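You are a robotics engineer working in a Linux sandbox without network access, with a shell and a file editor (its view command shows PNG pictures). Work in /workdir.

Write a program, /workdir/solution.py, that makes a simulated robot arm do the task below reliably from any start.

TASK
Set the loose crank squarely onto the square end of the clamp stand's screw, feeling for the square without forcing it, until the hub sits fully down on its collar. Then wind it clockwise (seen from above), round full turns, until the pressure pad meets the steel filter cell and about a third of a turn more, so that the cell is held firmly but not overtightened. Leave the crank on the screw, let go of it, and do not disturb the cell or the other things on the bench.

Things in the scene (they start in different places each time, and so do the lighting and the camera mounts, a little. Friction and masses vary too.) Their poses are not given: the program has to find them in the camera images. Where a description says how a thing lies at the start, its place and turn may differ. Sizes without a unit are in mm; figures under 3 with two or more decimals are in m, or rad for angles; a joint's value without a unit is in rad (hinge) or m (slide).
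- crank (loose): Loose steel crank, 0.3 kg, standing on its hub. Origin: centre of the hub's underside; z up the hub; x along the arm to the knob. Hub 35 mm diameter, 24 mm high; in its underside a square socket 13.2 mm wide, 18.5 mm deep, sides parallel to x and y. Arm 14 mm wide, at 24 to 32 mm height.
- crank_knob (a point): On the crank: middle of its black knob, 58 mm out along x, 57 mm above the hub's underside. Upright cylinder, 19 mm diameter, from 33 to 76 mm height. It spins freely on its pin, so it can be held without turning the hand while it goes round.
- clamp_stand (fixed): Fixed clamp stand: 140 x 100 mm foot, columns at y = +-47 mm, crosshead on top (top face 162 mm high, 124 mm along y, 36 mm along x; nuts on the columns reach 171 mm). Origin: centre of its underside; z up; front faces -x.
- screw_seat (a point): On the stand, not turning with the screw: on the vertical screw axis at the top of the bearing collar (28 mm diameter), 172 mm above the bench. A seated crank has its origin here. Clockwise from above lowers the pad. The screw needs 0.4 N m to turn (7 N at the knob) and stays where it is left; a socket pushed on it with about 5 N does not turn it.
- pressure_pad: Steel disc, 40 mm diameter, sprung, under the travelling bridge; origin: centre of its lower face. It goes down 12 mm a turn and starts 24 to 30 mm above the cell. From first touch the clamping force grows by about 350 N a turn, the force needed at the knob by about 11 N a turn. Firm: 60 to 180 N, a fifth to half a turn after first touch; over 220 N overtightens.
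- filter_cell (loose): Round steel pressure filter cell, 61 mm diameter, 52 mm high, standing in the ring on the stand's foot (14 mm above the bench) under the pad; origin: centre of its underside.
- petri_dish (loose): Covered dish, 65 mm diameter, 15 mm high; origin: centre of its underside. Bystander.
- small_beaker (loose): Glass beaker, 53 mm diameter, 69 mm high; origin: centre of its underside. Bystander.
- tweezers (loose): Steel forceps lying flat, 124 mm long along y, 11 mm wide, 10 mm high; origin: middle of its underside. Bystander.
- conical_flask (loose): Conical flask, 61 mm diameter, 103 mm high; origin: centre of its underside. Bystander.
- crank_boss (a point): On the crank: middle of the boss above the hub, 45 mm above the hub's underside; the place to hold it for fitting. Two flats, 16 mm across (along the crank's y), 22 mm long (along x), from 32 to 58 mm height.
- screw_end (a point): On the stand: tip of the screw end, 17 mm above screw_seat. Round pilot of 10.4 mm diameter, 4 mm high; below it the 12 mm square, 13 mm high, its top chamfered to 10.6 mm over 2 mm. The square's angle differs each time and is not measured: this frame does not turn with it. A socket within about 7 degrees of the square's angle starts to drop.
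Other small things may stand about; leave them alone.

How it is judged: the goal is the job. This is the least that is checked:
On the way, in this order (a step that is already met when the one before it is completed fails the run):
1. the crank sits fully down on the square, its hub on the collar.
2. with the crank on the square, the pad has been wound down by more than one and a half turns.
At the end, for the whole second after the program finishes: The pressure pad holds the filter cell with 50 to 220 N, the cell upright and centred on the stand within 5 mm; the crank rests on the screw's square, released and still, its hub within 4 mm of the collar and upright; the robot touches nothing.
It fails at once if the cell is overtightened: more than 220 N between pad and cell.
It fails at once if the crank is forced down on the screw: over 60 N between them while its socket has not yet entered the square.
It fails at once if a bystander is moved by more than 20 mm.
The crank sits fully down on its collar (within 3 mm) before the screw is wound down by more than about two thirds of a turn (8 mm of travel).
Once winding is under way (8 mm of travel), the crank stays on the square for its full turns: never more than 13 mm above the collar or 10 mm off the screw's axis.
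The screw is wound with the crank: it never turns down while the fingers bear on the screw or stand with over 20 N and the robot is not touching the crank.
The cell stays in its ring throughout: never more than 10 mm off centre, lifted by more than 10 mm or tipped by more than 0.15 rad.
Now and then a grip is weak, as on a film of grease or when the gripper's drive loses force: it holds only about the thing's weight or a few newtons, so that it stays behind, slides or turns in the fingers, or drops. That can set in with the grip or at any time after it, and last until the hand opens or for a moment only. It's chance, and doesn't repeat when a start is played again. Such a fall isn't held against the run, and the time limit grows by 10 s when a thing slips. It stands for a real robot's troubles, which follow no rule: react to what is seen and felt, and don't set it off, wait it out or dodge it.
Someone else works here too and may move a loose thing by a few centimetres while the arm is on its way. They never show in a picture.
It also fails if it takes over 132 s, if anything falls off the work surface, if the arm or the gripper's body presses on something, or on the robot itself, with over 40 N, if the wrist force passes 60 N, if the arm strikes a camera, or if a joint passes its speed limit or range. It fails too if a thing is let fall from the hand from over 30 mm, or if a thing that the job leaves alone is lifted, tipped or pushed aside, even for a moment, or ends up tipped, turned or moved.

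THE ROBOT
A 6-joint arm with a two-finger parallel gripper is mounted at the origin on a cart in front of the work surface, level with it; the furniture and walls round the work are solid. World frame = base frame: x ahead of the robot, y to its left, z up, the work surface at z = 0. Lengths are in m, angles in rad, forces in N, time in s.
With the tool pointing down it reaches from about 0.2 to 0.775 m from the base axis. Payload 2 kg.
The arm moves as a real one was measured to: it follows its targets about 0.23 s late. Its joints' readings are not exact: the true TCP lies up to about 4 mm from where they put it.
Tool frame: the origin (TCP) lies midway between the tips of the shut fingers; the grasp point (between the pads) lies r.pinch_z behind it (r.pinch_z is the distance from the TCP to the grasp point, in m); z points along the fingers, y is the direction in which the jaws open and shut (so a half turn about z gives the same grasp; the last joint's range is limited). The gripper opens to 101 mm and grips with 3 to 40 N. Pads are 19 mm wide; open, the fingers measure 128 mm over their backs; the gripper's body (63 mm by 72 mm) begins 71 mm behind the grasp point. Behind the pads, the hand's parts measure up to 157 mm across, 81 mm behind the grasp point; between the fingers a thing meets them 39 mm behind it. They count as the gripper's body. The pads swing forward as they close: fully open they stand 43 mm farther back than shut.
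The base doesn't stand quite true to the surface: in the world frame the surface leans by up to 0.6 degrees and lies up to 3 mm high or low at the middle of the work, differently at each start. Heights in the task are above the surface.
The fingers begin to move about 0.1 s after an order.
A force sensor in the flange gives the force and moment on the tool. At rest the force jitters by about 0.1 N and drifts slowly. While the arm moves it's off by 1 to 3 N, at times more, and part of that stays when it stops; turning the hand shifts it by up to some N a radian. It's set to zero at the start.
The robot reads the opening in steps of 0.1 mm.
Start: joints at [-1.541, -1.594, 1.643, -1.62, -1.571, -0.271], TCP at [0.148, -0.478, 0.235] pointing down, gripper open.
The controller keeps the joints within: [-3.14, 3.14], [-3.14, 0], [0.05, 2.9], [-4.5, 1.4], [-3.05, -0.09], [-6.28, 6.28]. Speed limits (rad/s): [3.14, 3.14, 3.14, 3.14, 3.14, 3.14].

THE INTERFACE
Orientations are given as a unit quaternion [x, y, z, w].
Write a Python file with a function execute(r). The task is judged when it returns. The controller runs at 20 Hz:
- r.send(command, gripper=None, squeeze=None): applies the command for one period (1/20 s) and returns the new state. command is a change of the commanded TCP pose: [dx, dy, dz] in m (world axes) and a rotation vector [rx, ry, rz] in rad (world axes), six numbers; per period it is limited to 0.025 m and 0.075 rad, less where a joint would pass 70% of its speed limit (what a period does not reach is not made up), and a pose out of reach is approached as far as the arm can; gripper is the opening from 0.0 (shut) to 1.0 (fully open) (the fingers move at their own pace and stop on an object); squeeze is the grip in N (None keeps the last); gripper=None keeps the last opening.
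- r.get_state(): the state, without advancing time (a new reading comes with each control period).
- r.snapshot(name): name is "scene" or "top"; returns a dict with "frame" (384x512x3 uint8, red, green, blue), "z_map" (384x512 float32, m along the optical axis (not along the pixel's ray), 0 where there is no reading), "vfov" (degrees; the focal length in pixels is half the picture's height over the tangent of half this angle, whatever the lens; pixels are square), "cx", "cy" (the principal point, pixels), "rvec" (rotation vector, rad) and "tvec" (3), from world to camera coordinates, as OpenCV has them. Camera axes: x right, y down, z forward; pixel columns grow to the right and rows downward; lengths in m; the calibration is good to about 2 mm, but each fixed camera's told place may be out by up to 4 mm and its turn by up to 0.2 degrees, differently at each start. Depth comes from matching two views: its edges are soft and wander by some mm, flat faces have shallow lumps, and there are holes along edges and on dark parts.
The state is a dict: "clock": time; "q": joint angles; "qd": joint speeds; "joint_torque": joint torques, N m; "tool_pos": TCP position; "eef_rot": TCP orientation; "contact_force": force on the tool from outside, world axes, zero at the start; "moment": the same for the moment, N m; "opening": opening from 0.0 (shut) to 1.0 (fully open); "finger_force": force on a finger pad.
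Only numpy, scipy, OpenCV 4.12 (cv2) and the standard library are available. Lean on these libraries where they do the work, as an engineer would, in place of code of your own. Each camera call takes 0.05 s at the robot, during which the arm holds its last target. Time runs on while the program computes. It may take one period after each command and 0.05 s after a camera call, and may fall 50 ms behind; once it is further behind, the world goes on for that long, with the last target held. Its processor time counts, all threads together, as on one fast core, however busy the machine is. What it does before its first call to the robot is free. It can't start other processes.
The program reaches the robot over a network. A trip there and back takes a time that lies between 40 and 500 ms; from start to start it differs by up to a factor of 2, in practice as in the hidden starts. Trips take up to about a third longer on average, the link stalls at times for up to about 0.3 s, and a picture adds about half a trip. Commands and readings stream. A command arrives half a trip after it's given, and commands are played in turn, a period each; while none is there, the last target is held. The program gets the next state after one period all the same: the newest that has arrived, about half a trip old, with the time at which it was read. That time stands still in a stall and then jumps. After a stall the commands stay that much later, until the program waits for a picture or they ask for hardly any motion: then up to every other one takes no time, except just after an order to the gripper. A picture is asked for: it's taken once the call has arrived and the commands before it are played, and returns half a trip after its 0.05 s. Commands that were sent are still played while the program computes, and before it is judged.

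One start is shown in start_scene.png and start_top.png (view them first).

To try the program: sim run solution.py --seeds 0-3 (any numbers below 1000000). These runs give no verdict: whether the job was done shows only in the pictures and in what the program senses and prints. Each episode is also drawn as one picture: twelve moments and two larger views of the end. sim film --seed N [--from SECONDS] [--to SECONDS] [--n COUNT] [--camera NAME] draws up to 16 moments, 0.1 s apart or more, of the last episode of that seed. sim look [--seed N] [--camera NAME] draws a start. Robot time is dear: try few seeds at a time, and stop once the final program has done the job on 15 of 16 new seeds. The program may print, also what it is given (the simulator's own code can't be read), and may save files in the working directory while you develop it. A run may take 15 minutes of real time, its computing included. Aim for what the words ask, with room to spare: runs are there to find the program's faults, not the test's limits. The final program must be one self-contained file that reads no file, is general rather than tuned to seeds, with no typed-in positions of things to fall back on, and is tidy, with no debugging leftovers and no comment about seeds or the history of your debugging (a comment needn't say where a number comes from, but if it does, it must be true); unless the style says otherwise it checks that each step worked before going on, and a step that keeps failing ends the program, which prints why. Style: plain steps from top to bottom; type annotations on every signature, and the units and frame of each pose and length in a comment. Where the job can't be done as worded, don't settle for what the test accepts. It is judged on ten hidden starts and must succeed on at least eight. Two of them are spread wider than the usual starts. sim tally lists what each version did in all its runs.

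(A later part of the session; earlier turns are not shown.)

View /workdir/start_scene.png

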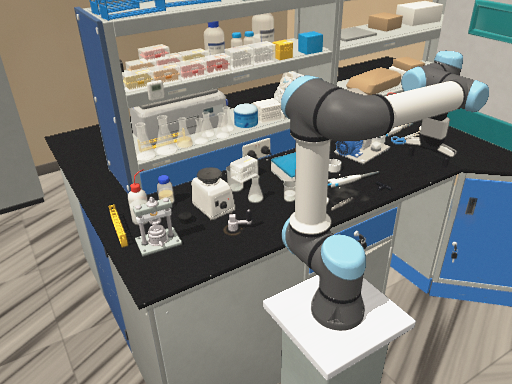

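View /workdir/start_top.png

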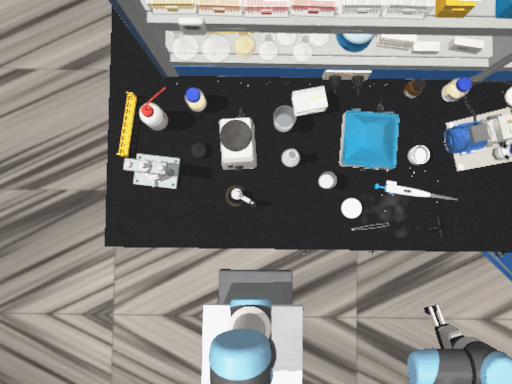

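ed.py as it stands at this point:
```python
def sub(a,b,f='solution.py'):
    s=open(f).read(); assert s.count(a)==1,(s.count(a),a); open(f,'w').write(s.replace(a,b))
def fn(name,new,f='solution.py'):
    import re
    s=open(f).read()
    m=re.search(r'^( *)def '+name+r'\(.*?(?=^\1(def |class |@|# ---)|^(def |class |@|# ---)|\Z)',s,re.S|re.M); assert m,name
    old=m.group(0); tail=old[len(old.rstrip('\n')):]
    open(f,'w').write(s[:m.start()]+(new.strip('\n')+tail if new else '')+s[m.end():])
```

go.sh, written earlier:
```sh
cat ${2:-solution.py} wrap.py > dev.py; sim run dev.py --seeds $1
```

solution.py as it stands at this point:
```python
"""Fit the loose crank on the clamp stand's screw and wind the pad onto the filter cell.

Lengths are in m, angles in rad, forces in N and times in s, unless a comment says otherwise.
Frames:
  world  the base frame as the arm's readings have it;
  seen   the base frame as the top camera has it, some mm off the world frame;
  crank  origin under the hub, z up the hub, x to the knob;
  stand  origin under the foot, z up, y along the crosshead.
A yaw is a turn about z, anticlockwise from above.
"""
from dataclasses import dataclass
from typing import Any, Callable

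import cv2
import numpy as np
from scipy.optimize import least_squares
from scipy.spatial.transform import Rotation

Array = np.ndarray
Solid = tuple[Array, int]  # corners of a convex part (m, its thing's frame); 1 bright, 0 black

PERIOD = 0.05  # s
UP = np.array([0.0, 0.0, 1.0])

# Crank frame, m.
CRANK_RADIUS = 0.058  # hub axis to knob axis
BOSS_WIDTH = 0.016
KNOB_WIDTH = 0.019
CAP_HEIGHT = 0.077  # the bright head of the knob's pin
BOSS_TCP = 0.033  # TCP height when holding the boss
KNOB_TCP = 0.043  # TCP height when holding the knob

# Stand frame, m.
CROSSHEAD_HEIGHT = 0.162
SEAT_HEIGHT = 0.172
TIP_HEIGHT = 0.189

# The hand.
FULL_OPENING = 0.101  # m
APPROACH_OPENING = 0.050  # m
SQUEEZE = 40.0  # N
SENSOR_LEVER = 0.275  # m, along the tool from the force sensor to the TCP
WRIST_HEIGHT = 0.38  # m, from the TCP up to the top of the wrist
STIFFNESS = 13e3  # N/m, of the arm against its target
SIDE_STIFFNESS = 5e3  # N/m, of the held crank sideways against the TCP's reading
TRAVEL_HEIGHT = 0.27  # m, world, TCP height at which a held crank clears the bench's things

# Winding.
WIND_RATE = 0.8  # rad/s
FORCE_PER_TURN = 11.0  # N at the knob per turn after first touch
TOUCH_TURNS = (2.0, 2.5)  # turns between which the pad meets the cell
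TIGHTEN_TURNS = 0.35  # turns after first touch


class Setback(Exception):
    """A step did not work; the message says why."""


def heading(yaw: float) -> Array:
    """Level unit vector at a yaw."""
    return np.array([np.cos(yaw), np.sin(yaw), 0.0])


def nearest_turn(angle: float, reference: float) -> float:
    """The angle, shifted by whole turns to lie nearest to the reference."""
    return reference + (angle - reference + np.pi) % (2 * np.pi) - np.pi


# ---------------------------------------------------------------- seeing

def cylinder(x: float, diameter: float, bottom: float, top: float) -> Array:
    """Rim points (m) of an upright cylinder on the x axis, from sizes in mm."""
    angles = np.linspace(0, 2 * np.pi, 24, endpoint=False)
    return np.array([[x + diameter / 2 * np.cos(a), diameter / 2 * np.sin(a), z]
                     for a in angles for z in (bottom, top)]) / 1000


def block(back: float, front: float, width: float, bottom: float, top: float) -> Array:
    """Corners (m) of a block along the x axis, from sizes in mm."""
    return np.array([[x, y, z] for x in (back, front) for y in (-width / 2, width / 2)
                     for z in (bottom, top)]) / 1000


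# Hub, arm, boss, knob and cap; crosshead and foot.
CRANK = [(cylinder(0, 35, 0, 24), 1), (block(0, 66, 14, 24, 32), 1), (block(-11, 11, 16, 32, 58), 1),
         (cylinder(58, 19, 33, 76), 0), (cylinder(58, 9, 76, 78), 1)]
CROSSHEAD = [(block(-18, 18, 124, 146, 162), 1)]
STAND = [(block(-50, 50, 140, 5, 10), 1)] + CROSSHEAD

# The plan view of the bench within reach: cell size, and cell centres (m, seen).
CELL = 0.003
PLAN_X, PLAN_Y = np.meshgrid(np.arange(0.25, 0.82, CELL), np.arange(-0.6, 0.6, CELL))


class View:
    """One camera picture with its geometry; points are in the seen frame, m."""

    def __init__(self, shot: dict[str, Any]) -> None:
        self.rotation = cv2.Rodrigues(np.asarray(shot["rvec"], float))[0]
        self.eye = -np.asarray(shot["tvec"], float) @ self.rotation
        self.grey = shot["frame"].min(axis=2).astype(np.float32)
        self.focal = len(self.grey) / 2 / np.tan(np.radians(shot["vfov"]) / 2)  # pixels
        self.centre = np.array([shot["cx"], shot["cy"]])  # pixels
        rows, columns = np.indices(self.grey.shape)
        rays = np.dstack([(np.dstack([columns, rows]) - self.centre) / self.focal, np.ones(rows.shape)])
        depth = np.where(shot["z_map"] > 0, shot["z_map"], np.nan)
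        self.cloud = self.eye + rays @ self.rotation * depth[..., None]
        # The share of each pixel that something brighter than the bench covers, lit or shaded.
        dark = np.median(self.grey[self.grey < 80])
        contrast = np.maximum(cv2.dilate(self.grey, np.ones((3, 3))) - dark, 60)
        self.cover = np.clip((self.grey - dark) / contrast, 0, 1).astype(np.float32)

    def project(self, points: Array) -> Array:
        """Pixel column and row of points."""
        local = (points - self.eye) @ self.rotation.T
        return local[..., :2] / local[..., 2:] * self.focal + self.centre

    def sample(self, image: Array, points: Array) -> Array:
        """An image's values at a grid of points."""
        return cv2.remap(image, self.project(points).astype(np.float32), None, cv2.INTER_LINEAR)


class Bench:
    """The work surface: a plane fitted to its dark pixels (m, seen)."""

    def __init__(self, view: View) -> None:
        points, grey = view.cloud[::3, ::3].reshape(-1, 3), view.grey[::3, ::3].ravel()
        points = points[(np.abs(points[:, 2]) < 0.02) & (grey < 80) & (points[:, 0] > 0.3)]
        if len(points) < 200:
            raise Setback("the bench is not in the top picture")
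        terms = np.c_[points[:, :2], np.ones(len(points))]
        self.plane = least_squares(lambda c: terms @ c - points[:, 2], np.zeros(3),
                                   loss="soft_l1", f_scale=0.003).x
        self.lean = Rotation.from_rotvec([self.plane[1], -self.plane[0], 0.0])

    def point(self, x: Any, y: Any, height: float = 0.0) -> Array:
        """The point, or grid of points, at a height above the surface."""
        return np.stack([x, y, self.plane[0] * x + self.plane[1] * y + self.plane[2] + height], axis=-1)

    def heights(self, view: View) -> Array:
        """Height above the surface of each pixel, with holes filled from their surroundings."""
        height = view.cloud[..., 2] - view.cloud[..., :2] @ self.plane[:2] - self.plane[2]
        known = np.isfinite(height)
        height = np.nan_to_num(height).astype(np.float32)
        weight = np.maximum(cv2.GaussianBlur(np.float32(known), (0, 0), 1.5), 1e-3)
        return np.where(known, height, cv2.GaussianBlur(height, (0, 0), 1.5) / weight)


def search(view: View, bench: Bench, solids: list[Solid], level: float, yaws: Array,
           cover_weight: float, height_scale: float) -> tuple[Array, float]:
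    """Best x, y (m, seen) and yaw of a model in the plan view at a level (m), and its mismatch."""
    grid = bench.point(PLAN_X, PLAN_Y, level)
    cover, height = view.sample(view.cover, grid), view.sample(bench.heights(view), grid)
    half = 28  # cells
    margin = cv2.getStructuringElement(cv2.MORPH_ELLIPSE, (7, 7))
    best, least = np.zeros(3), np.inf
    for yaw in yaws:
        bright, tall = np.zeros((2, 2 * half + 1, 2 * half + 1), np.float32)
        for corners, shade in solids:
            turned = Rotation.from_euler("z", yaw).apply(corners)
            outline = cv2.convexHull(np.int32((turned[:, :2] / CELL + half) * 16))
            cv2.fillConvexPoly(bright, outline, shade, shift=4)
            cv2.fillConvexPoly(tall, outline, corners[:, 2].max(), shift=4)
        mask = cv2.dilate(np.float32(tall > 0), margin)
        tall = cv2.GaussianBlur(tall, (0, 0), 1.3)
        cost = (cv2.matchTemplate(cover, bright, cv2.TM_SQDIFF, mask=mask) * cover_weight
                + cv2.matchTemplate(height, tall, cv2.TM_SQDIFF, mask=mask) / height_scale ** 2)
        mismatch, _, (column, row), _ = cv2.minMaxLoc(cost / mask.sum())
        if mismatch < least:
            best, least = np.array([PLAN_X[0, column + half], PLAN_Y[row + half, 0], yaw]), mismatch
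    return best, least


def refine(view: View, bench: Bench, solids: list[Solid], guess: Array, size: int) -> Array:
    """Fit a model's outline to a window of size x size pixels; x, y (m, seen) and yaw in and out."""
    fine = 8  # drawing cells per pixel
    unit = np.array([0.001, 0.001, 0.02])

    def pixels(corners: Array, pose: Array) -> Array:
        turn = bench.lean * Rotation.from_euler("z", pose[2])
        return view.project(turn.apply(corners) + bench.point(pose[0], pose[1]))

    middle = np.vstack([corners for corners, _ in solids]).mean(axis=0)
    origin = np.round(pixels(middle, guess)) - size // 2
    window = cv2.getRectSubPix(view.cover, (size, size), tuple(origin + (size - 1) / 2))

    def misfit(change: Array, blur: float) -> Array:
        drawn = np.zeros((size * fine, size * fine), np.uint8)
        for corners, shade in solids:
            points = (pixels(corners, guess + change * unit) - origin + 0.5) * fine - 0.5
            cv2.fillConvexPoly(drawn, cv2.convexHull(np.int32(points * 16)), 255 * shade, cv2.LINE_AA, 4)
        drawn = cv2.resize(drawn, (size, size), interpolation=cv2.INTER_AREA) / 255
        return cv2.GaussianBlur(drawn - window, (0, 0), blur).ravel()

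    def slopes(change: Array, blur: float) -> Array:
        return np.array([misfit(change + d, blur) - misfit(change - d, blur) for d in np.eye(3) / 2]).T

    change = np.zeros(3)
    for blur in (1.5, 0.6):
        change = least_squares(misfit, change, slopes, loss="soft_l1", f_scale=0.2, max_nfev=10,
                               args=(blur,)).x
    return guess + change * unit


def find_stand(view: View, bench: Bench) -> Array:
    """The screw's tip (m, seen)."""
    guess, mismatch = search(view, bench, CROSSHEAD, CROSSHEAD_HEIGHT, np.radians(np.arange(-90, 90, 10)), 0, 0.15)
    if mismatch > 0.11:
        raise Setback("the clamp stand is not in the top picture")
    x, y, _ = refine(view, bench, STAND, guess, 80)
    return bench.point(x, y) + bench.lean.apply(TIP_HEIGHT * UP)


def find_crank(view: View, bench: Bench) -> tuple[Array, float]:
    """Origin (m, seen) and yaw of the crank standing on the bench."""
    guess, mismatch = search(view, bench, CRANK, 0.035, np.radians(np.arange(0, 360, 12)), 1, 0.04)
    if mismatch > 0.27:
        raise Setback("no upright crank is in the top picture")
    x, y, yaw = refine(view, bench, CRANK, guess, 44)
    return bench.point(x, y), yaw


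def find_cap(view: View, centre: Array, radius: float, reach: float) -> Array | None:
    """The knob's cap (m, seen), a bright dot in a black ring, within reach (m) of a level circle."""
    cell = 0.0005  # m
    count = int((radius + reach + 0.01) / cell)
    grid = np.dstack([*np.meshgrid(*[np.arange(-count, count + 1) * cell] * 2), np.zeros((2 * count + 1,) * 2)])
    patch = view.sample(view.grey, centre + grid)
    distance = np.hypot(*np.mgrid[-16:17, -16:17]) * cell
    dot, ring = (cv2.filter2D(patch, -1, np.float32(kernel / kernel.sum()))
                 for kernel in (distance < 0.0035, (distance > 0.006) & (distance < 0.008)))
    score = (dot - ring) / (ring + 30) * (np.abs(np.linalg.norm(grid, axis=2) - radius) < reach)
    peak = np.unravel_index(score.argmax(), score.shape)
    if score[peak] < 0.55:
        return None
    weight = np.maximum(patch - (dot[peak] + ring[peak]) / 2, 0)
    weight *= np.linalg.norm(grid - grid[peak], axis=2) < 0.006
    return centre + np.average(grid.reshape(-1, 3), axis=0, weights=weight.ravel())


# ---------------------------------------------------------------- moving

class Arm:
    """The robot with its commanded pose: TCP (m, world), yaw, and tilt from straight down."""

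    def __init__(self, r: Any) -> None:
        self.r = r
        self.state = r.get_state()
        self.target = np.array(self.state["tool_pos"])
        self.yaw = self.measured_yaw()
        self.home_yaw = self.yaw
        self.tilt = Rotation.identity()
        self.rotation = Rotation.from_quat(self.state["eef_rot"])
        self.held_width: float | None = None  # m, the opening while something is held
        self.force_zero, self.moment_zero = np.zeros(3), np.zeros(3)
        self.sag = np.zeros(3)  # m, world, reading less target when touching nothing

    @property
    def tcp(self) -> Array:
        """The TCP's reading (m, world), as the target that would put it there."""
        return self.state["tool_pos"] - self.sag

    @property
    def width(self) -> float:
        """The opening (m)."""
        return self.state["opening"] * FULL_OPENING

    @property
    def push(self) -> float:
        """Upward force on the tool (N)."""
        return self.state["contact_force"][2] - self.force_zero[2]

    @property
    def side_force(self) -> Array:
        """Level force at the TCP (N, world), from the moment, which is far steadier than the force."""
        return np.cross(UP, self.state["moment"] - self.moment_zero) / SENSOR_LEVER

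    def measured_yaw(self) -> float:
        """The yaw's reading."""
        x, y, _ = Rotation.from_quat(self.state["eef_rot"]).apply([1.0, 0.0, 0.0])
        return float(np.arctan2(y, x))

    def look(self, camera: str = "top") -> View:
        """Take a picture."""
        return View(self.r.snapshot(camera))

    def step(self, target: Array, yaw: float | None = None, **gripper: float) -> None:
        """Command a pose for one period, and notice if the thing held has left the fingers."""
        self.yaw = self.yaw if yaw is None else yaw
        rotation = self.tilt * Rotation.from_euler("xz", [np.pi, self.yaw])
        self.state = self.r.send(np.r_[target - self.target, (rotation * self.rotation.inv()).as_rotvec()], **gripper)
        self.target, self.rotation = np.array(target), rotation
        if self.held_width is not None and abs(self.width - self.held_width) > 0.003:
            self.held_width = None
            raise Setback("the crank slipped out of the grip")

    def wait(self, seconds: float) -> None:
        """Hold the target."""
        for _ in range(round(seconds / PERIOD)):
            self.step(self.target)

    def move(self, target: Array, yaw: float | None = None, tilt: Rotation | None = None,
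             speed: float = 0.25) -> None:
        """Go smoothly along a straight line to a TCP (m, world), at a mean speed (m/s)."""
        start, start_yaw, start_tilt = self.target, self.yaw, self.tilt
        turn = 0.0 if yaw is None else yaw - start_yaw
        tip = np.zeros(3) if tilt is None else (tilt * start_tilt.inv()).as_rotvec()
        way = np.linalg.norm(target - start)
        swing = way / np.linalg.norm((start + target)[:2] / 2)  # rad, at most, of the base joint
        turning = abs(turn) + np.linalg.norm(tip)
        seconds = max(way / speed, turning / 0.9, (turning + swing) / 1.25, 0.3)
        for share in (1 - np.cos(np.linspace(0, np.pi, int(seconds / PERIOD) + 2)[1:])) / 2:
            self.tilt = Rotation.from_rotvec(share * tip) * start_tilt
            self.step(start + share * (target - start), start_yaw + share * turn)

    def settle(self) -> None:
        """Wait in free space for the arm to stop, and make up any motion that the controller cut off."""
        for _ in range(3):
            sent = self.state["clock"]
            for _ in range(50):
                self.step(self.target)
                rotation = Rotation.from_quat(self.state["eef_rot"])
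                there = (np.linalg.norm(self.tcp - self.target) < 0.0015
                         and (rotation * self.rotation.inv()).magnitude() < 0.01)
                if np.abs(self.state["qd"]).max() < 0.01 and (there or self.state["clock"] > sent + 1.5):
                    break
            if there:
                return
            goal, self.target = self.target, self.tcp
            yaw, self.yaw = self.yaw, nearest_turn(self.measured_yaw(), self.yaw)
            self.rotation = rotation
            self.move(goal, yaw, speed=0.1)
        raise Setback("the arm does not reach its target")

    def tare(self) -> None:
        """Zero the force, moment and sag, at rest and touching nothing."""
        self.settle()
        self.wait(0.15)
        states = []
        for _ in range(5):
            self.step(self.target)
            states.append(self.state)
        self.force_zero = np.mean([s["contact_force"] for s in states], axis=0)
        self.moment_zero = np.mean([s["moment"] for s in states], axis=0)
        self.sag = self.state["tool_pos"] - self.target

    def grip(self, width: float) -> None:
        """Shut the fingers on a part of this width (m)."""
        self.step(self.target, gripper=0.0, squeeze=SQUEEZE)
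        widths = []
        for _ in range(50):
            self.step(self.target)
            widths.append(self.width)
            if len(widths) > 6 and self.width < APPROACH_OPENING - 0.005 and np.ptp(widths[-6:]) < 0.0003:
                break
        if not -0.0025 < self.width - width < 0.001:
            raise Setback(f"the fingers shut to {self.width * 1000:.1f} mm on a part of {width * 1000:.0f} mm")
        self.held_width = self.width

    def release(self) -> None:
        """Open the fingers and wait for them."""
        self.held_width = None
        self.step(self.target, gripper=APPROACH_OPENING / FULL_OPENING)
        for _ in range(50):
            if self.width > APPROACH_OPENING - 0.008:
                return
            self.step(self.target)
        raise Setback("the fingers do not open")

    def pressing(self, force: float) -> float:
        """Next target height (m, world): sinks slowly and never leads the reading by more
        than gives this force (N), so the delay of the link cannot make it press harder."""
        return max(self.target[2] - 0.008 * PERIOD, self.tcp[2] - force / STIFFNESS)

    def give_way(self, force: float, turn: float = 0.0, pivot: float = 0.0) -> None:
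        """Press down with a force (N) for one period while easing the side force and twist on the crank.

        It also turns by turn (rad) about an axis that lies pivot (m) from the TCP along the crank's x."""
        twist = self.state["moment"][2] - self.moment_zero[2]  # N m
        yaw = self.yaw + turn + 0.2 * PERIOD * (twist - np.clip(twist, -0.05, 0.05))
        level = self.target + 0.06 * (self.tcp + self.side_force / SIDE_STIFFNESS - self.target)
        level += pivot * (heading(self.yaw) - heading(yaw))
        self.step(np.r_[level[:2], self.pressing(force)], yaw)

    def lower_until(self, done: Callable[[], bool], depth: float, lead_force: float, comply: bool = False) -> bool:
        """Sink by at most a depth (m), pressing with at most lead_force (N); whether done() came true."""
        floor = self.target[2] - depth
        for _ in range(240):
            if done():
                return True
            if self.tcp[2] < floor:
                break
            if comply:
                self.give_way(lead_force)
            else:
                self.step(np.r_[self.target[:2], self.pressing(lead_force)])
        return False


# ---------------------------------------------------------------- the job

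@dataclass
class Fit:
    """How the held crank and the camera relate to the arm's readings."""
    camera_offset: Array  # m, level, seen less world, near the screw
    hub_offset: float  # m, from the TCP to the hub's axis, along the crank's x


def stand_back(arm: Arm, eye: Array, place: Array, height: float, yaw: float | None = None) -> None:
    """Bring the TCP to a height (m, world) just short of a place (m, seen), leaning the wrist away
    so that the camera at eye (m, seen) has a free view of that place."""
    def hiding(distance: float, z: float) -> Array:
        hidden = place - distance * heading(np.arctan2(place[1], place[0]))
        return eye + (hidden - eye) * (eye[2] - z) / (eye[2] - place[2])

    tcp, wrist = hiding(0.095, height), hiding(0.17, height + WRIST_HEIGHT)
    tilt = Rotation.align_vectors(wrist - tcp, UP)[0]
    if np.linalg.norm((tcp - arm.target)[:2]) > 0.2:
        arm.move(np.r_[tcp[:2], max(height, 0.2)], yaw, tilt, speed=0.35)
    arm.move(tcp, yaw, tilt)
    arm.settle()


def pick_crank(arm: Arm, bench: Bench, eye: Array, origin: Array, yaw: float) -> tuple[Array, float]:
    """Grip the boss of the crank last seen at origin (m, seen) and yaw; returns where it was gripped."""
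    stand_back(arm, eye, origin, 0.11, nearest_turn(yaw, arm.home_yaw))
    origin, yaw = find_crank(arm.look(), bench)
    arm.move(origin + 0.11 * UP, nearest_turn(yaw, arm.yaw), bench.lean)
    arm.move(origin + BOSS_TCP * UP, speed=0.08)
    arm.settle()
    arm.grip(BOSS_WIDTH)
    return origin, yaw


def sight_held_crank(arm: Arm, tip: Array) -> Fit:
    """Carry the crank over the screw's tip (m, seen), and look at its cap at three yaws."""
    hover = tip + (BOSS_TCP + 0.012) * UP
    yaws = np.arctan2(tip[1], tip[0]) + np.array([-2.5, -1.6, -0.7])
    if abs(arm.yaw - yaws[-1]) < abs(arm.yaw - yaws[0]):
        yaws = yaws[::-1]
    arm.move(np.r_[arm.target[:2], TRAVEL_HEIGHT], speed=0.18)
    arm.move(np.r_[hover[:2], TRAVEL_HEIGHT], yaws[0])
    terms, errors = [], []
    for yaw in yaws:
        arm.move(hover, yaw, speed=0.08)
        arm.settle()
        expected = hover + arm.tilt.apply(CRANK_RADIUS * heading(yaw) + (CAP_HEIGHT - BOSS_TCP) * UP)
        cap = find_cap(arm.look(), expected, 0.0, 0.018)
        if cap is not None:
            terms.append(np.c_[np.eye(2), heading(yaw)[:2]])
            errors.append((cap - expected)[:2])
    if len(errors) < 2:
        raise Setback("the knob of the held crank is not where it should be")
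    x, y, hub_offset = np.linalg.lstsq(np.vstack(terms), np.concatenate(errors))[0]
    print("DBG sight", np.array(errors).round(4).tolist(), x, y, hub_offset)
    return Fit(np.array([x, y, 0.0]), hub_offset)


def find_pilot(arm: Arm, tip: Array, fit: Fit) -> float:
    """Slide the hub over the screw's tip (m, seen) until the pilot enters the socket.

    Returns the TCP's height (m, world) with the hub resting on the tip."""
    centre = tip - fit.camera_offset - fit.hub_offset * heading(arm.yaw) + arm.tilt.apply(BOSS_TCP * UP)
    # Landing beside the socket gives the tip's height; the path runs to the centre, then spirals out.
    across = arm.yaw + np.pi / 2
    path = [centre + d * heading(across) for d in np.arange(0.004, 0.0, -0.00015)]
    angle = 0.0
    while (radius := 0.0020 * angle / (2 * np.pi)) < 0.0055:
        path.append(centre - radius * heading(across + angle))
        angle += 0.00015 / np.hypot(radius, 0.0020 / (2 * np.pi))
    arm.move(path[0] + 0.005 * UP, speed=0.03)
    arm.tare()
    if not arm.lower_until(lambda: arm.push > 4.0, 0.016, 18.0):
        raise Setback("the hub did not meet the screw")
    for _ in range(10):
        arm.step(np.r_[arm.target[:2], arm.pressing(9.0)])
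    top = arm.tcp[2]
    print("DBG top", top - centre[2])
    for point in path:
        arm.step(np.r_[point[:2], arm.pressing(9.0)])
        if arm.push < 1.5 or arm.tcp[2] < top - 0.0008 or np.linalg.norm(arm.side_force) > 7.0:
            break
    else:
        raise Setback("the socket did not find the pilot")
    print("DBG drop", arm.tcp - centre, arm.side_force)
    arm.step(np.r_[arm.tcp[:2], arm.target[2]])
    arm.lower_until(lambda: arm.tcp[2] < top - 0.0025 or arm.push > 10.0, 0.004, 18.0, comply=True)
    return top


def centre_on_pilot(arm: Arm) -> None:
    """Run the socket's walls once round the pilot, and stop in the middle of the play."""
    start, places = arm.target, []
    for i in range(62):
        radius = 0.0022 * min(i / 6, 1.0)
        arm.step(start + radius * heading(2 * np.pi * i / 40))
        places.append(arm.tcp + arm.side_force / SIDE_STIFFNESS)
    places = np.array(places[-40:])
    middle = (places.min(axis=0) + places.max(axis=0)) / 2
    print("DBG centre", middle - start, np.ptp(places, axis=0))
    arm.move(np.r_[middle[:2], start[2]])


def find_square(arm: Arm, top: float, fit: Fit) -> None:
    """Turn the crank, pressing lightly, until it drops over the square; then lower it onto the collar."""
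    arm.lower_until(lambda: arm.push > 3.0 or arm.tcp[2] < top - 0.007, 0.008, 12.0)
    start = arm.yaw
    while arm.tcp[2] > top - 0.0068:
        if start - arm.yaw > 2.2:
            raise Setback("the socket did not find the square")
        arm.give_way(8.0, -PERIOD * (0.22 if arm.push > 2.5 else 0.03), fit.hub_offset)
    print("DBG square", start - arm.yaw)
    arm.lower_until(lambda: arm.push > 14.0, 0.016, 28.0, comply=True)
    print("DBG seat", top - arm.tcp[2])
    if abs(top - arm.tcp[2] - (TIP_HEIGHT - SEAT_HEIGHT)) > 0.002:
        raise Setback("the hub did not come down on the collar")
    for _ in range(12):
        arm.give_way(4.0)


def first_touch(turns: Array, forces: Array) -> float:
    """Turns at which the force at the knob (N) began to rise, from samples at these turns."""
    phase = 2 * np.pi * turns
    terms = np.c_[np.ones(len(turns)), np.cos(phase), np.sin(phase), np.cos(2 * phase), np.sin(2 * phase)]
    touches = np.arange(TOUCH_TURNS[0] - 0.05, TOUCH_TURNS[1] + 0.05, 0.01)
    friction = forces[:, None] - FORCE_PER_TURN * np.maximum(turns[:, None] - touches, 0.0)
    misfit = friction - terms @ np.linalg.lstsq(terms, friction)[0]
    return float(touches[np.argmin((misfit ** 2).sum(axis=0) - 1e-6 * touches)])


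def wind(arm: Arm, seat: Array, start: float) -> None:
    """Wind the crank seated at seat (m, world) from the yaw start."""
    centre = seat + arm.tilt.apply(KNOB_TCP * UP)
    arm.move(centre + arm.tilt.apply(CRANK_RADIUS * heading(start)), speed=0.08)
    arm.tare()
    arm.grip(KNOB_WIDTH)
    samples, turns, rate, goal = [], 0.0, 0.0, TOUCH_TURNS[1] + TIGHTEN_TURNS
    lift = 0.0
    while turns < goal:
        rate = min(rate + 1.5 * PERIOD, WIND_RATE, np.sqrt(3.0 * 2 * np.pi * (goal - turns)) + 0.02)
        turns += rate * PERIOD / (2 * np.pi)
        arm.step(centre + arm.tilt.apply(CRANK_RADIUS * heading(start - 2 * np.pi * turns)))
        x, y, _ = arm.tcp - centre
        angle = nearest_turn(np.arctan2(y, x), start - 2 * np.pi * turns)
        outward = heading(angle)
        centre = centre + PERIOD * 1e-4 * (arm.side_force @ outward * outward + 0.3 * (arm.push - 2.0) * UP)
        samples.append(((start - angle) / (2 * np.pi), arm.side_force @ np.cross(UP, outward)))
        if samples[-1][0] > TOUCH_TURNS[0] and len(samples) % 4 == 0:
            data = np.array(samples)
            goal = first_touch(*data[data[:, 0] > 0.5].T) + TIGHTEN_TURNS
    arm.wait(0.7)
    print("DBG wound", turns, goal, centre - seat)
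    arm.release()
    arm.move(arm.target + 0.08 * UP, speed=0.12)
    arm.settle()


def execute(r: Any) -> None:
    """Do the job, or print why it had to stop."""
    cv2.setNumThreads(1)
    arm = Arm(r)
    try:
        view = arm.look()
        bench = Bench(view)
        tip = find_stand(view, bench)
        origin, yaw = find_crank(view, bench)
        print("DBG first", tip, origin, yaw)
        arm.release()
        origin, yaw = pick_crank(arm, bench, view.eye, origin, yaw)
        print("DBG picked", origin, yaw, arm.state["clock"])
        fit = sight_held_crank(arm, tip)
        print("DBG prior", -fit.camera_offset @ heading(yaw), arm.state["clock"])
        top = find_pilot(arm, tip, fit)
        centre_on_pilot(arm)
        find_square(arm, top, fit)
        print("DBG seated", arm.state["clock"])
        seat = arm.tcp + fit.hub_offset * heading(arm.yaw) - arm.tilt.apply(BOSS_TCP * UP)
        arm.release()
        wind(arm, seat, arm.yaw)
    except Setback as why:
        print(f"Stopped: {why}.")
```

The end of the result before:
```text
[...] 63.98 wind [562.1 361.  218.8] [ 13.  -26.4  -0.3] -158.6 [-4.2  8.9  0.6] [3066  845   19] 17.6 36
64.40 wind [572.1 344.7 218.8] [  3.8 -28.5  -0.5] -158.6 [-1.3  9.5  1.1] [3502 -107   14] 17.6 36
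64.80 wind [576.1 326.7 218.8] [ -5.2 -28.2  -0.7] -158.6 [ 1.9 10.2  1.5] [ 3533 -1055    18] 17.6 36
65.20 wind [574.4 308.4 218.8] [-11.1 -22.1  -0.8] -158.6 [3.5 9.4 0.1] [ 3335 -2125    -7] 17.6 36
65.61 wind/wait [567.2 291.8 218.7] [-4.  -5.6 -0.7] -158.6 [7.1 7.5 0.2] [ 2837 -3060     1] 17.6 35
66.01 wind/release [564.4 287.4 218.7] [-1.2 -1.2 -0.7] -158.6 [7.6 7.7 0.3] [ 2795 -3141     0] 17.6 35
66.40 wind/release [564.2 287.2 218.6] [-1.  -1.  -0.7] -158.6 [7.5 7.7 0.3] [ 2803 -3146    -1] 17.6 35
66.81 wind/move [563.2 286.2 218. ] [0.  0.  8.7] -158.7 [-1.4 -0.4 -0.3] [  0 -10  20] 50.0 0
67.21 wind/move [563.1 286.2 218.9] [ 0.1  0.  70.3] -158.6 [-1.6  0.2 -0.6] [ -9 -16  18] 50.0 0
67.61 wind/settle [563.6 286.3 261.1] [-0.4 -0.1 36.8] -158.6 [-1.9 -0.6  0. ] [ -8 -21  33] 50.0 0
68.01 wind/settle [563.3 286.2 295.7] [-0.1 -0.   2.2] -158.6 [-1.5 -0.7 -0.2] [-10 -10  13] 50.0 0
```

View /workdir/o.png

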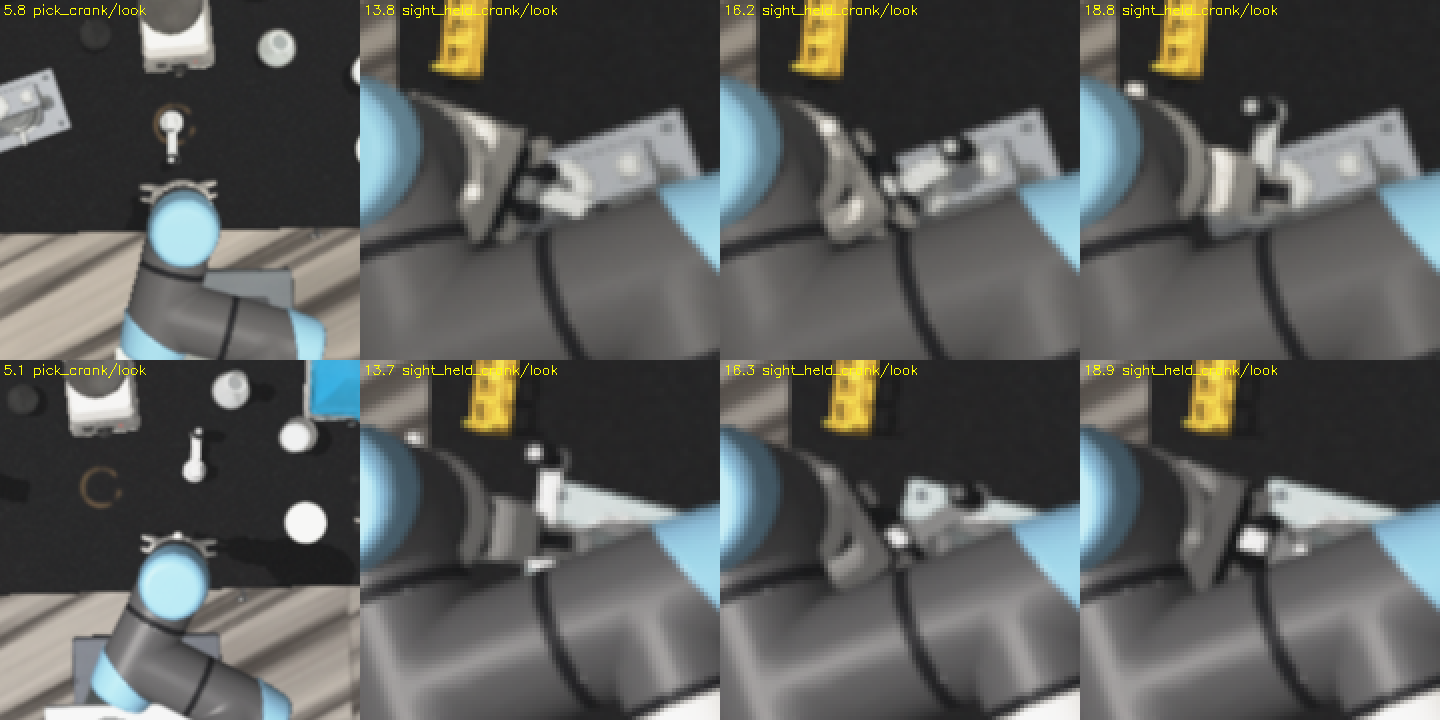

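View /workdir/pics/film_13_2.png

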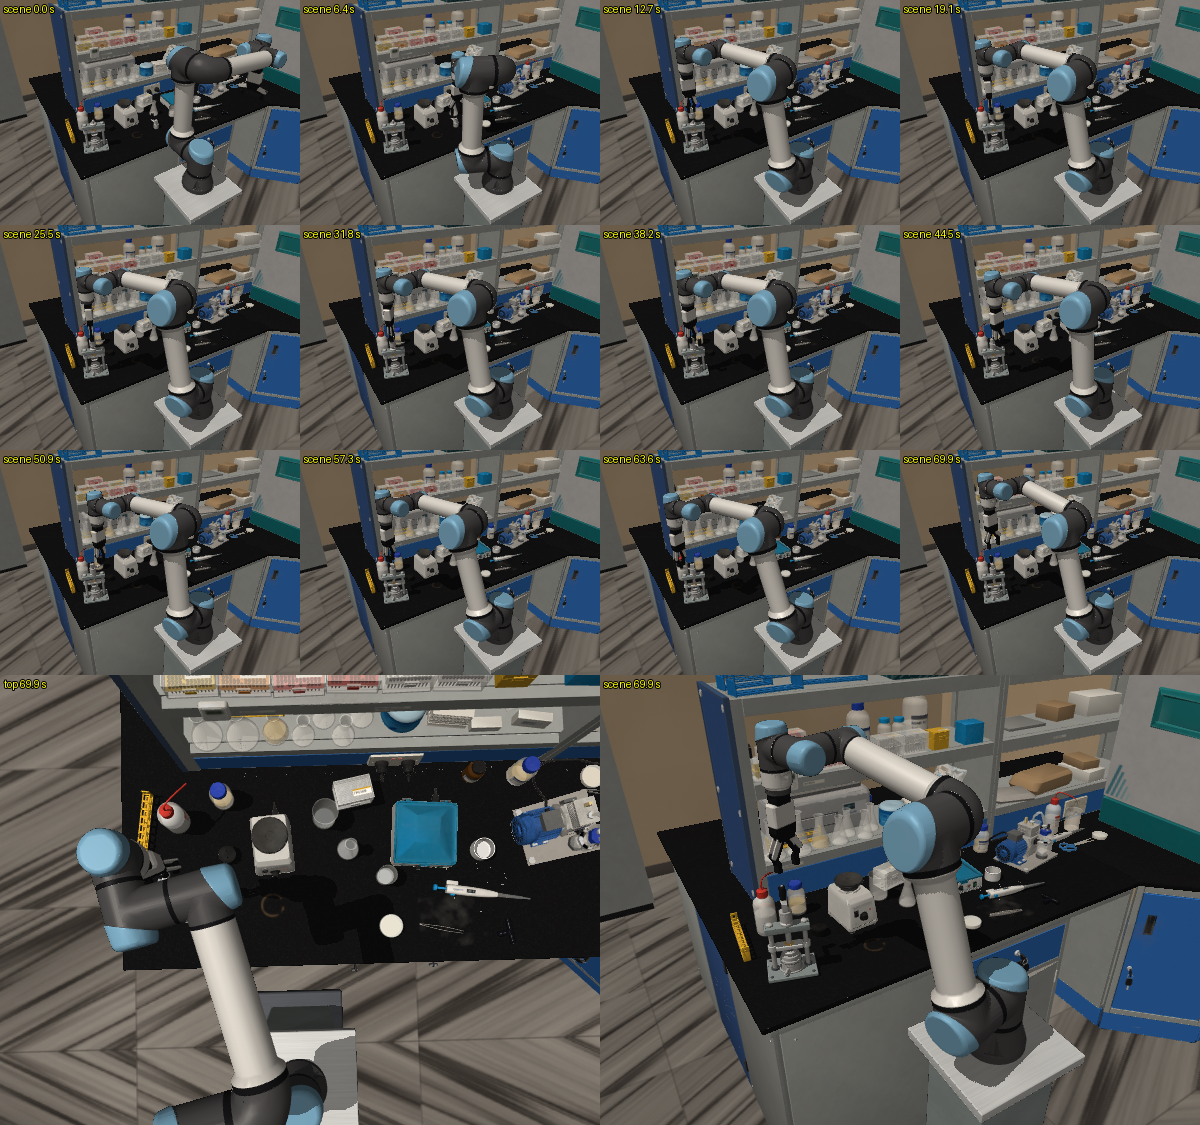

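```bash
cd /workdir; python3 - <<'E'
from ed import *
sub('SENSOR_LEVER = 0.275  # m, along the tool from the force sensor to the TCP','SENSOR_LEVER = 0.32  # m, along the tool from the force sensor to the held crank\'s socket')
sub('Level force at the TCP (N','Level force on the held crank (N')
sub('SIDE_STIFFNESS = 5e3','SIDE_STIFFNESS = 6e3')
sub('''TIP_HEIGHT = 0.189
''','''TIP_HEIGHT = 0.189
PILOT_PLAY = 0.0014  # of the pilot in the socket, to each side
''')
fn('give_way','''
    def give_way(self, force: float, turn: float = 0.0) -> None:
        """For one period, press with a force (N) and turn about the hub's axis by turn (rad),
        while easing the side force and the twist on the crank."""
        yaw = self.yaw + turn + 0.2 * PERIOD * (self.twist - np.clip(self.twist, -0.05, 0.05))
        hub = self.target + self.hub_offset * heading(self.yaw)
        hub += 0.06 * (self.hub + self.side_force / SIDE_STIFFNESS - hub)
        level = hub - self.hub_offset * heading(yaw)
        self.step(np.r_[level[:2], self.pressing(force)], yaw)
''')
sub('''    def measured_yaw(''','''    @property
    def twist(self) -> float:
        """Anticlockwise moment on the tool (N m)."""
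        return self.state["moment"][2] - self.moment_zero[2]

    @property
    def hub(self) -> Array:
        """The point of the held crank's hub axis that is level with the TCP (m, world)."""
        return self.tcp + self.hub_offset * heading(self.measured_yaw())

    def measured_yaw(''')
sub('''        self.force_zero, self.moment_zero = np''','''        self.hub_offset = 0.0  # m, from the TCP to the held crank's hub axis, along the crank's x
        self.force_zero, self.moment_zero = np''')
sub('''@dataclass
class Fit:
    """How the held crank and the camera relate to the arm's readings."""
    camera_offset: Array  # m, level, seen less world, near the screw
    hub_offset: float  # m, from the TCP to the hub's axis, along the crank's x


''','')
sub('from dataclasses import dataclass\n','')
fn('sight_held_crank','''
def sight_held_crank(arm: Arm, tip: Array) -> Array:
    """Carry the crank over the screw's tip (m, seen) and look at its cap at two yaws.

    Sets the hub's offset in the hand and returns the tip (m, world)."""
    hover = tip + (BOSS_TCP + 0.012) * UP
    # Unknowns: seen less world in x and y, and the hub's offset. The grip, aimed by the camera, ties
    # them together loosely; the pictures give the rest.
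    terms, errors = [0.5 * np.r_[heading(arm.yaw)[:2], 1.0], [0.0, 0.0, 0.15]], [0.0, 0.0]
    yaws = np.arctan2(tip[1], tip[0]) + np.array([-1.4, -0.5, -0.95])  # the wrist hides the others
    arm.move(np.r_[arm.target[:2], TRAVEL_HEIGHT], speed=0.18)
    arm.move(np.r_[hover[:2], TRAVEL_HEIGHT], yaws[0])
    sightings = 0
    for yaw in yaws:
        arm.move(hover, yaw, speed=0.08)
        arm.settle()
        expected = hover + arm.tilt.apply(CRANK_RADIUS * heading(yaw) + (CAP_HEIGHT - BOSS_TCP) * UP)
        cap = find_cap(arm.look(), expected, 0.0, 0.018)
        if cap is not None:
            terms.extend(np.c_[np.eye(2), heading(yaw)[:2]])
            errors.extend((cap - expected)[:2])
            sightings += 1
        if sightings == 2:
            break
    unknowns = np.linalg.lstsq(terms, errors)[0]
    print("DBG sight", np.array(errors[2:]), unknowns, np.array(terms) @ unknowns - errors)
    if sightings == 0 or np.abs(np.array(terms) @ unknowns - errors).max() > 0.003:
        raise Setback("the knob of the held crank is not where it should be")
    arm.hub_offset = unknowns[2]
    return tip - np.r_[unknowns[:2], 0.0]
''')
sub('tip: Array, fit: Fit) -> float:\n    """Slide the hub over the screw\'s tip (m, seen)','tip: Array) -> float:\n    """Slide the hub over the screw\'s tip (m, world)')
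sub('tip - fit.camera_offset - fit.hub_offset','tip - arm.hub_offset')
fn('centre_on_pilot','''
def centre_on_pilot(arm: Arm) -> None:
    """Run the socket's walls once round the pilot, and stop in the middle of the play."""
    start, places, forces = arm.target, [], []
    axes = np.array([heading(arm.yaw), heading(arm.yaw + np.pi / 2)])
    for i in range(58):
        arm.step(start + 0.0022 * min(i / 6, 1.0) * heading(2 * np.pi * i / 40))
        places.append(axes @ (arm.tcp - start + arm.side_force / SIDE_STIFFNESS))
        forces.append(axes @ arm.side_force)
    forces = np.array(forces)
    on_wall = np.abs(forces) > np.maximum(0.7 * np.abs(forces[:, ::-1]), 0.8)
    if not on_wall.any(axis=0).all():
        raise Setback("the pilot is not in the socket")
    middle = np.average(places + PILOT_PLAY * np.sign(forces), axis=0, weights=on_wall * np.abs(forces))
    print("DBG centre", middle, forces.min(0), forces.max(0))
    arm.move(start + middle @ axes)
''')
sub('top: float, fit: Fit)','top: float)')
sub('else 0.03), fit.hub_offset)','else 0.03))')
fn('first_touch','''
def first_touch(samples: list[tuple[float, float]]) -> float:
    """Turns at which the force at the knob began to rise, from samples of (turns, force in N)."""
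    turns, forces = np.array(samples).T
    phase = 2 * np.pi * turns
    # Friction, and sensor errors that repeat with every turn.
    terms = np.c_[np.ones(len(turns)), np.cos(phase), np.sin(phase), np.cos(2 * phase), np.sin(2 * phase)]
    touches = np.arange(TOUCH_TURNS[1] + 0.05, TOUCH_TURNS[0] - 0.07, -0.01)
    friction = forces[:, None] - FORCE_PER_TURN * np.maximum(turns[:, None] - touches, 0.0)
    misfit = friction - terms @ np.linalg.lstsq(terms, friction)[0]
    return float(touches[np.argmin((misfit ** 2).sum(axis=0))])
''')
fn('wind','''
class Winding:
    """The seated crank and how far it has been wound."""

    def __init__(self, seat: Array, yaw: float) -> None:
        self.seat = seat  # m, world, the crank's origin
        self.start_yaw = yaw
        self.turns = 0.0  # clockwise
        self.goal = TOUCH_TURNS[1] + TIGHTEN_TURNS  # turns, until the first touch is felt
        self.samples: list[tuple[float, float]] = []  # turns, and force at the knob (N)

    def outward(self, turns: float) -> Array:
        """The crank's x axis (world) after so many turns."""
        return heading(self.start_yaw - 2 * np.pi * turns)

    def note_knob(self, offset: Array) -> None:
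        """Update the turns from the knob's offset from the screw's axis (m, world)."""
        swept = self.start_yaw - np.arctan2(offset[1], offset[0])
        self.turns = nearest_turn(swept, 2 * np.pi * self.turns) / (2 * np.pi)


def grip_knob(arm: Arm, winding: Winding) -> None:
    """Bring the open fingers round the knob, from the boss or from above, and shut them."""
    knob = winding.seat + arm.tilt.apply(KNOB_TCP * UP + CRANK_RADIUS * winding.outward(winding.turns))
    arm.move(knob, speed=0.08)
    arm.tare()
    arm.grip(KNOB_WIDTH)


def wind(arm: Arm, winding: Winding) -> None:
    """Take the held knob round, following the crank's circle by feel, until the cell is clamped."""
    centre = winding.seat + arm.tilt.apply(KNOB_TCP * UP)
    first = turns = winding.turns
    rate, slack = 0.0, 0
    while turns < winding.goal:
        braking = np.sqrt(6 * np.pi * (winding.goal - turns)) + 0.02
        rate = min(rate + 1.5 * PERIOD, WIND_RATE, braking)
        turns += rate * PERIOD / (2 * np.pi)
        arm.step(centre + arm.tilt.apply(CRANK_RADIUS * winding.outward(turns)))
        winding.note_knob(arm.tcp - centre)
        outward = winding.outward(winding.turns)
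        radial, drag = arm.side_force @ outward, arm.side_force @ np.cross(UP, outward)
        centre = centre + 1e-4 * PERIOD * (radial * outward + 0.3 * (arm.push - 2.0) * UP)
        if abs(radial) > 15.0 or drag > 25.0:
            raise Setback("the crank binds")
        if winding.turns > first + 0.1:
            winding.samples.append((winding.turns, drag))
            slack = slack + 1 if drag < 0.55 * np.median([force for _, force in winding.samples]) or drag < 2.0 else 0
            if slack > 3:
                raise Setback("the knob slips in the grip")
            if winding.turns > TOUCH_TURNS[0]:
                winding.goal = first_touch(winding.samples) + TIGHTEN_TURNS
    arm.wait(0.7)
    print("DBG wound", turns, winding.goal, centre - winding.seat, winding.samples[-1], np.median([f for _, f in winding.samples]))


def sight_knob(arm: Arm, eye: Array, tip: Array, winding: Winding) -> None:
    """Let go, stand back, and read the crank's turn on the screw whose tip is at tip (m, seen)."""
    lean = arm.tilt
    arm.release()
    arm.move(np.r_[arm.target[:2], tip[2] + 0.1], speed=0.12)
    stand_back(arm, eye, tip, tip[2] + 0.1, 0.13)
    centre = tip + lean.apply((SEAT_HEIGHT + CAP_HEIGHT - TIP_HEIGHT) * UP)
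    cap = find_cap(arm.look(), centre, CRANK_RADIUS, 0.006)
    if cap is None:
        raise Setback("the crank is not on the screw")
    winding.note_knob(cap - centre)
    winding.samples = [sample for sample in winding.samples if sample[0] < winding.turns - 0.05]
    print("DBG knob", winding.turns, np.linalg.norm(cap - centre))
''')
sub('height: float, yaw: float | None = None) -> None:\n    """Bring the TCP to a height (m, world) just short of a place (m, seen), leaning the wrist away\n    so that the camera at eye (m, seen) has a free view of that place."""',
'height: float, gap: float, yaw: float | None = None) -> None:\n    """Bring the TCP to a height (m, world) and a gap (m) short of a place (m, seen), leaning the wrist\n    away so that the camera at eye (m, seen) has a free view of that place."""')
sub('hiding(0.095, height), hiding(0.17,','hiding(gap, height), hiding(gap + 0.075,')
sub('origin, 0.11, nearest','origin, 0.11, 0.095, nearest')
s=open('solution.py').read()
i=s.index('        fit = sight_held')
s=s[:i]+'''        world_tip = sight_held_crank(arm, tip)
        top = find_pilot(arm, world_tip)
        centre_on_pilot(arm)
        find_square(arm, top)
        print("DBG seated", arm.state["clock"])
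        winding = Winding(arm.hub - arm.tilt.apply(BOSS_TCP * UP), arm.yaw)
        arm.release()
        for _ in range(4):
            try:
                grip_knob(arm, winding)
                wind(arm, winding)
            except Setback as why:
                print(f"Winding: {why}.")
            sight_knob(arm, view.eye, tip, winding)
            if winding.turns > winding.goal - 0.07:
                break
            arm.move(winding.seat + 0.115 * UP + CRANK_RADIUS * winding.outward(winding.turns), tilt=bench.lean)
    except Setback as why:
        print(f"Stopped: {why}.")
'''
open('solution.py','w').write(s)
E
sh go.sh 3-8
```

```text
seed 3: ran (63.33 s, 1.01 s of it while the program computed)
  peaks (forces smoothed over 0.04 s; joint_speed as a share of its limit): {'wrist_N': 20.12, 'joint_speed': 0.6}; upsets: ['crank was moved 25 mm at 3.2 s']
  printed:
    DBG first [0.5132 0.2681 0.1919] [ 0.4887 -0.1562  0.0025] 1.268813665829784
    DBG picked [ 0.4757 -0.135   0.0023] 1.2645072272953883 9.1917
    DBG sight [-0.0015 -0.0081 -0.0003 -0.0062] [-0.004  -0.0053  0.004 ] [-0.0011  0.0006 -0.0001 -0.0003  0.0003  0.0009]
    DBG top 0.0016602433287849772
    DBG drop [0.0001 0.0015 0.0013] [-0.0708 -0.463   0.    ]
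    DBG centre [ 0.0002 -0.0015] [-1.711  -7.4593] [2.7155 0.5029]
    DBG square 0.5944999999999995
    DBG seat 0.016839865687416578
    DBG seated 34.725
    DBG wound 2.4701864914861424 2.4600000000000093 [-0.0016 -0.0008  0.0436] (np.float64(2.418150583227335), np.float64(12.787156248702786)) 8.276902431012582
    DBG knob 2.4299022202323513 0.05790910358088114
    data/run_225546772_1372.pkl
seed 4: ran (10.63 s, 0.97 s of it while the program computed)
  peaks (forces smoothed over 0.04 s; joint_speed as a share of its limit): {'wrist_N': 11.82, 'joint_speed': 0.27}
  printed:
    DBG first [0.5231 0.2277 0.1829] [ 0.4645 -0.1017 -0.0053] 0.9029116036333787
    Stopped: the fingers shut to 32.3 mm on a part of 16 mm.
    data/run_225494667_1370.pkl
seed 5: ran (64.77 s, 1.01 s of it while the program computed)
  peaks (forces smoothed over 0.04 s; joint_speed as a share of its limit): {'wrist_N': 22.92, 'joint_speed': 0.56}
  printed:
    DBG first [0.4983 0.2112 0.1902] [ 0.4476 -0.1114 -0.0014] 1.647832131137585
    DBG picked [ 0.4476 -0.1113 -0.0014] 1.6473309373629292 9.425
    DBG sight [-0.0044  0.0001 -0.0052 -0.0014] [-0.0043 -0.0008 -0.0007] [-0.0006 -0.0001 -0.0002 -0.0003  0.0002  0.0006]
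    DBG top 0.0005716506861919435
    DBG drop [0.0004 0.0018 0.0003] [ 0.0665 -0.2775  0.    ]
    DBG centre [ 0.0004 -0.0017] [-1.2686 -8.1208] [3.4922 0.7424]
    DBG square 0.0
    DBG seat 0.016819107988992332
    DBG seated 33.3
    DBG wound 2.8334069826506605 2.8300000000000014 [-0.0012 -0.0003  0.0441] (np.float64(2.759425341629982), np.float64(12.076948699450078)) 8.18600467167408
    DBG knob 2.7706021073520195 0.057533434794817415
    data/run_225550924_1371.pkl
seed 6: ran (10.48 s, 0.94 s of it while the program computed)
  peaks (forces smoothed over 0.04 s; joint_speed as a share of its limit): {'wrist_N': 6.8, 'joint_speed': 0.55}
  printed:
    DBG first [0.4571 0.3056 0.1954] [ 0.4716 -0.0227  0.0063] 3.8467576731185837
    DBG picked [ 0.4716 -0.0227  0.0063] 3.8467969608769197 8.2417
    Stopped: the crank slipped out of the grip.
    weak (8.3, 19.968639314174652) (8.9, 17.384967505931854)
    data/run_225505872_1374.pkl
seed 7: ran (63.93 s, 1.01 s of it while the program computed)
  peaks (forces smoothed over 0.04 s; joint_speed as a share of its limit): {'wrist_N': 15.9, 'joint_speed': 0.55}
  printed:
    DBG first [0.6177 0.3103 0.1946] [ 0.571  -0.168   0.0011] 4.04478277529292
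    DBG picked [ 0.571  -0.168   0.0011] 4.044605893115384 7.7333
    DBG sight [-0.0006 -0.0014 -0.0011 -0.    ] [-0.0009 -0.0005  0.0002] [ 0.0006  0.     -0.0002  0.0007  0.0004 -0.0005]
    DBG top 0.0002376826801798737
    DBG drop [ 0.0001  0.0007 -0.0003] [ 0.0241 -0.3921  0.    ]
    DBG centre [-0.0003 -0.0015] [-3.583  -6.7263] [1.6086 0.3296]
    DBG square 0.9769999999999988
    DBG seat 0.0170042454523463
    DBG seated 35.8083
    DBG wound 2.4502048186379577 2.4500000000000095 [-0.0014 -0.0005  0.0435] (np.float64(2.375045996709946), np.float64(12.425628560821117)) 8.211906394930594
    DBG knob 2.4075953085317683 0.05749891822402964
    data/run_225559515_1404.pkl
seed 8: ran (63.7 s, 1.06 s of it while the program computed)
  peaks (forces smoothed over 0.04 s; joint_speed as a share of its limit): {'wrist_N': 16.21, 'joint_speed': 0.54}; upsets: ['crank was moved 16 mm at 5.1 s']
  printed:
    DBG first [0.6169 0.2264 0.1906] [ 0.463  -0.0842  0.002 ] 1.603559039164551
    DBG picked [ 0.472  -0.0712  0.0019] 1.5940037836298648 9.5917
    DBG sight [-0.0033 -0.0023 -0.0037 -0.0024] [-0.004  -0.0019  0.0007] [-0.0005  0.0001 -0.0004 -0.0002  0.0003  0.0005]
    DBG top -0.00014993917763250764
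    DBG drop [ 0.0004  0.0017 -0.0005] [-0.0764 -0.4456  0.    ]
    DBG centre [ 0.0006 -0.0016] [-1.0686 -7.3873] [4.3572 0.8364]
    DBG square 0.0
    DBG seat 0.016897328161107145
    DBG seated 32.7917
    DBG wound 2.7713590021415535 2.7700000000000027 [-0.0006 -0.0002  0.0436] (np.float64(2.702954486907576), np.float64(12.087912483448626)) 8.168314225296388
    DBG knob 2.711750634453998 0.057653395210298844
    data/run_225574248_1425.pkl
seed 3 drawn, picture: /workdir/pics/film_19_3.png
seed 4 drawn, picture: /workdir/pics/film_19_4.png
seed 5 drawn, picture: /workdir/pics/film_19_5.png
seed 6 drawn, picture: /workdir/pics/film_19_6.png
seed 7 drawn, picture: /workdir/pics/film_19_7.png
seed 8 drawn, picture: /workdir/pics/film_19_8.png
6 run
```

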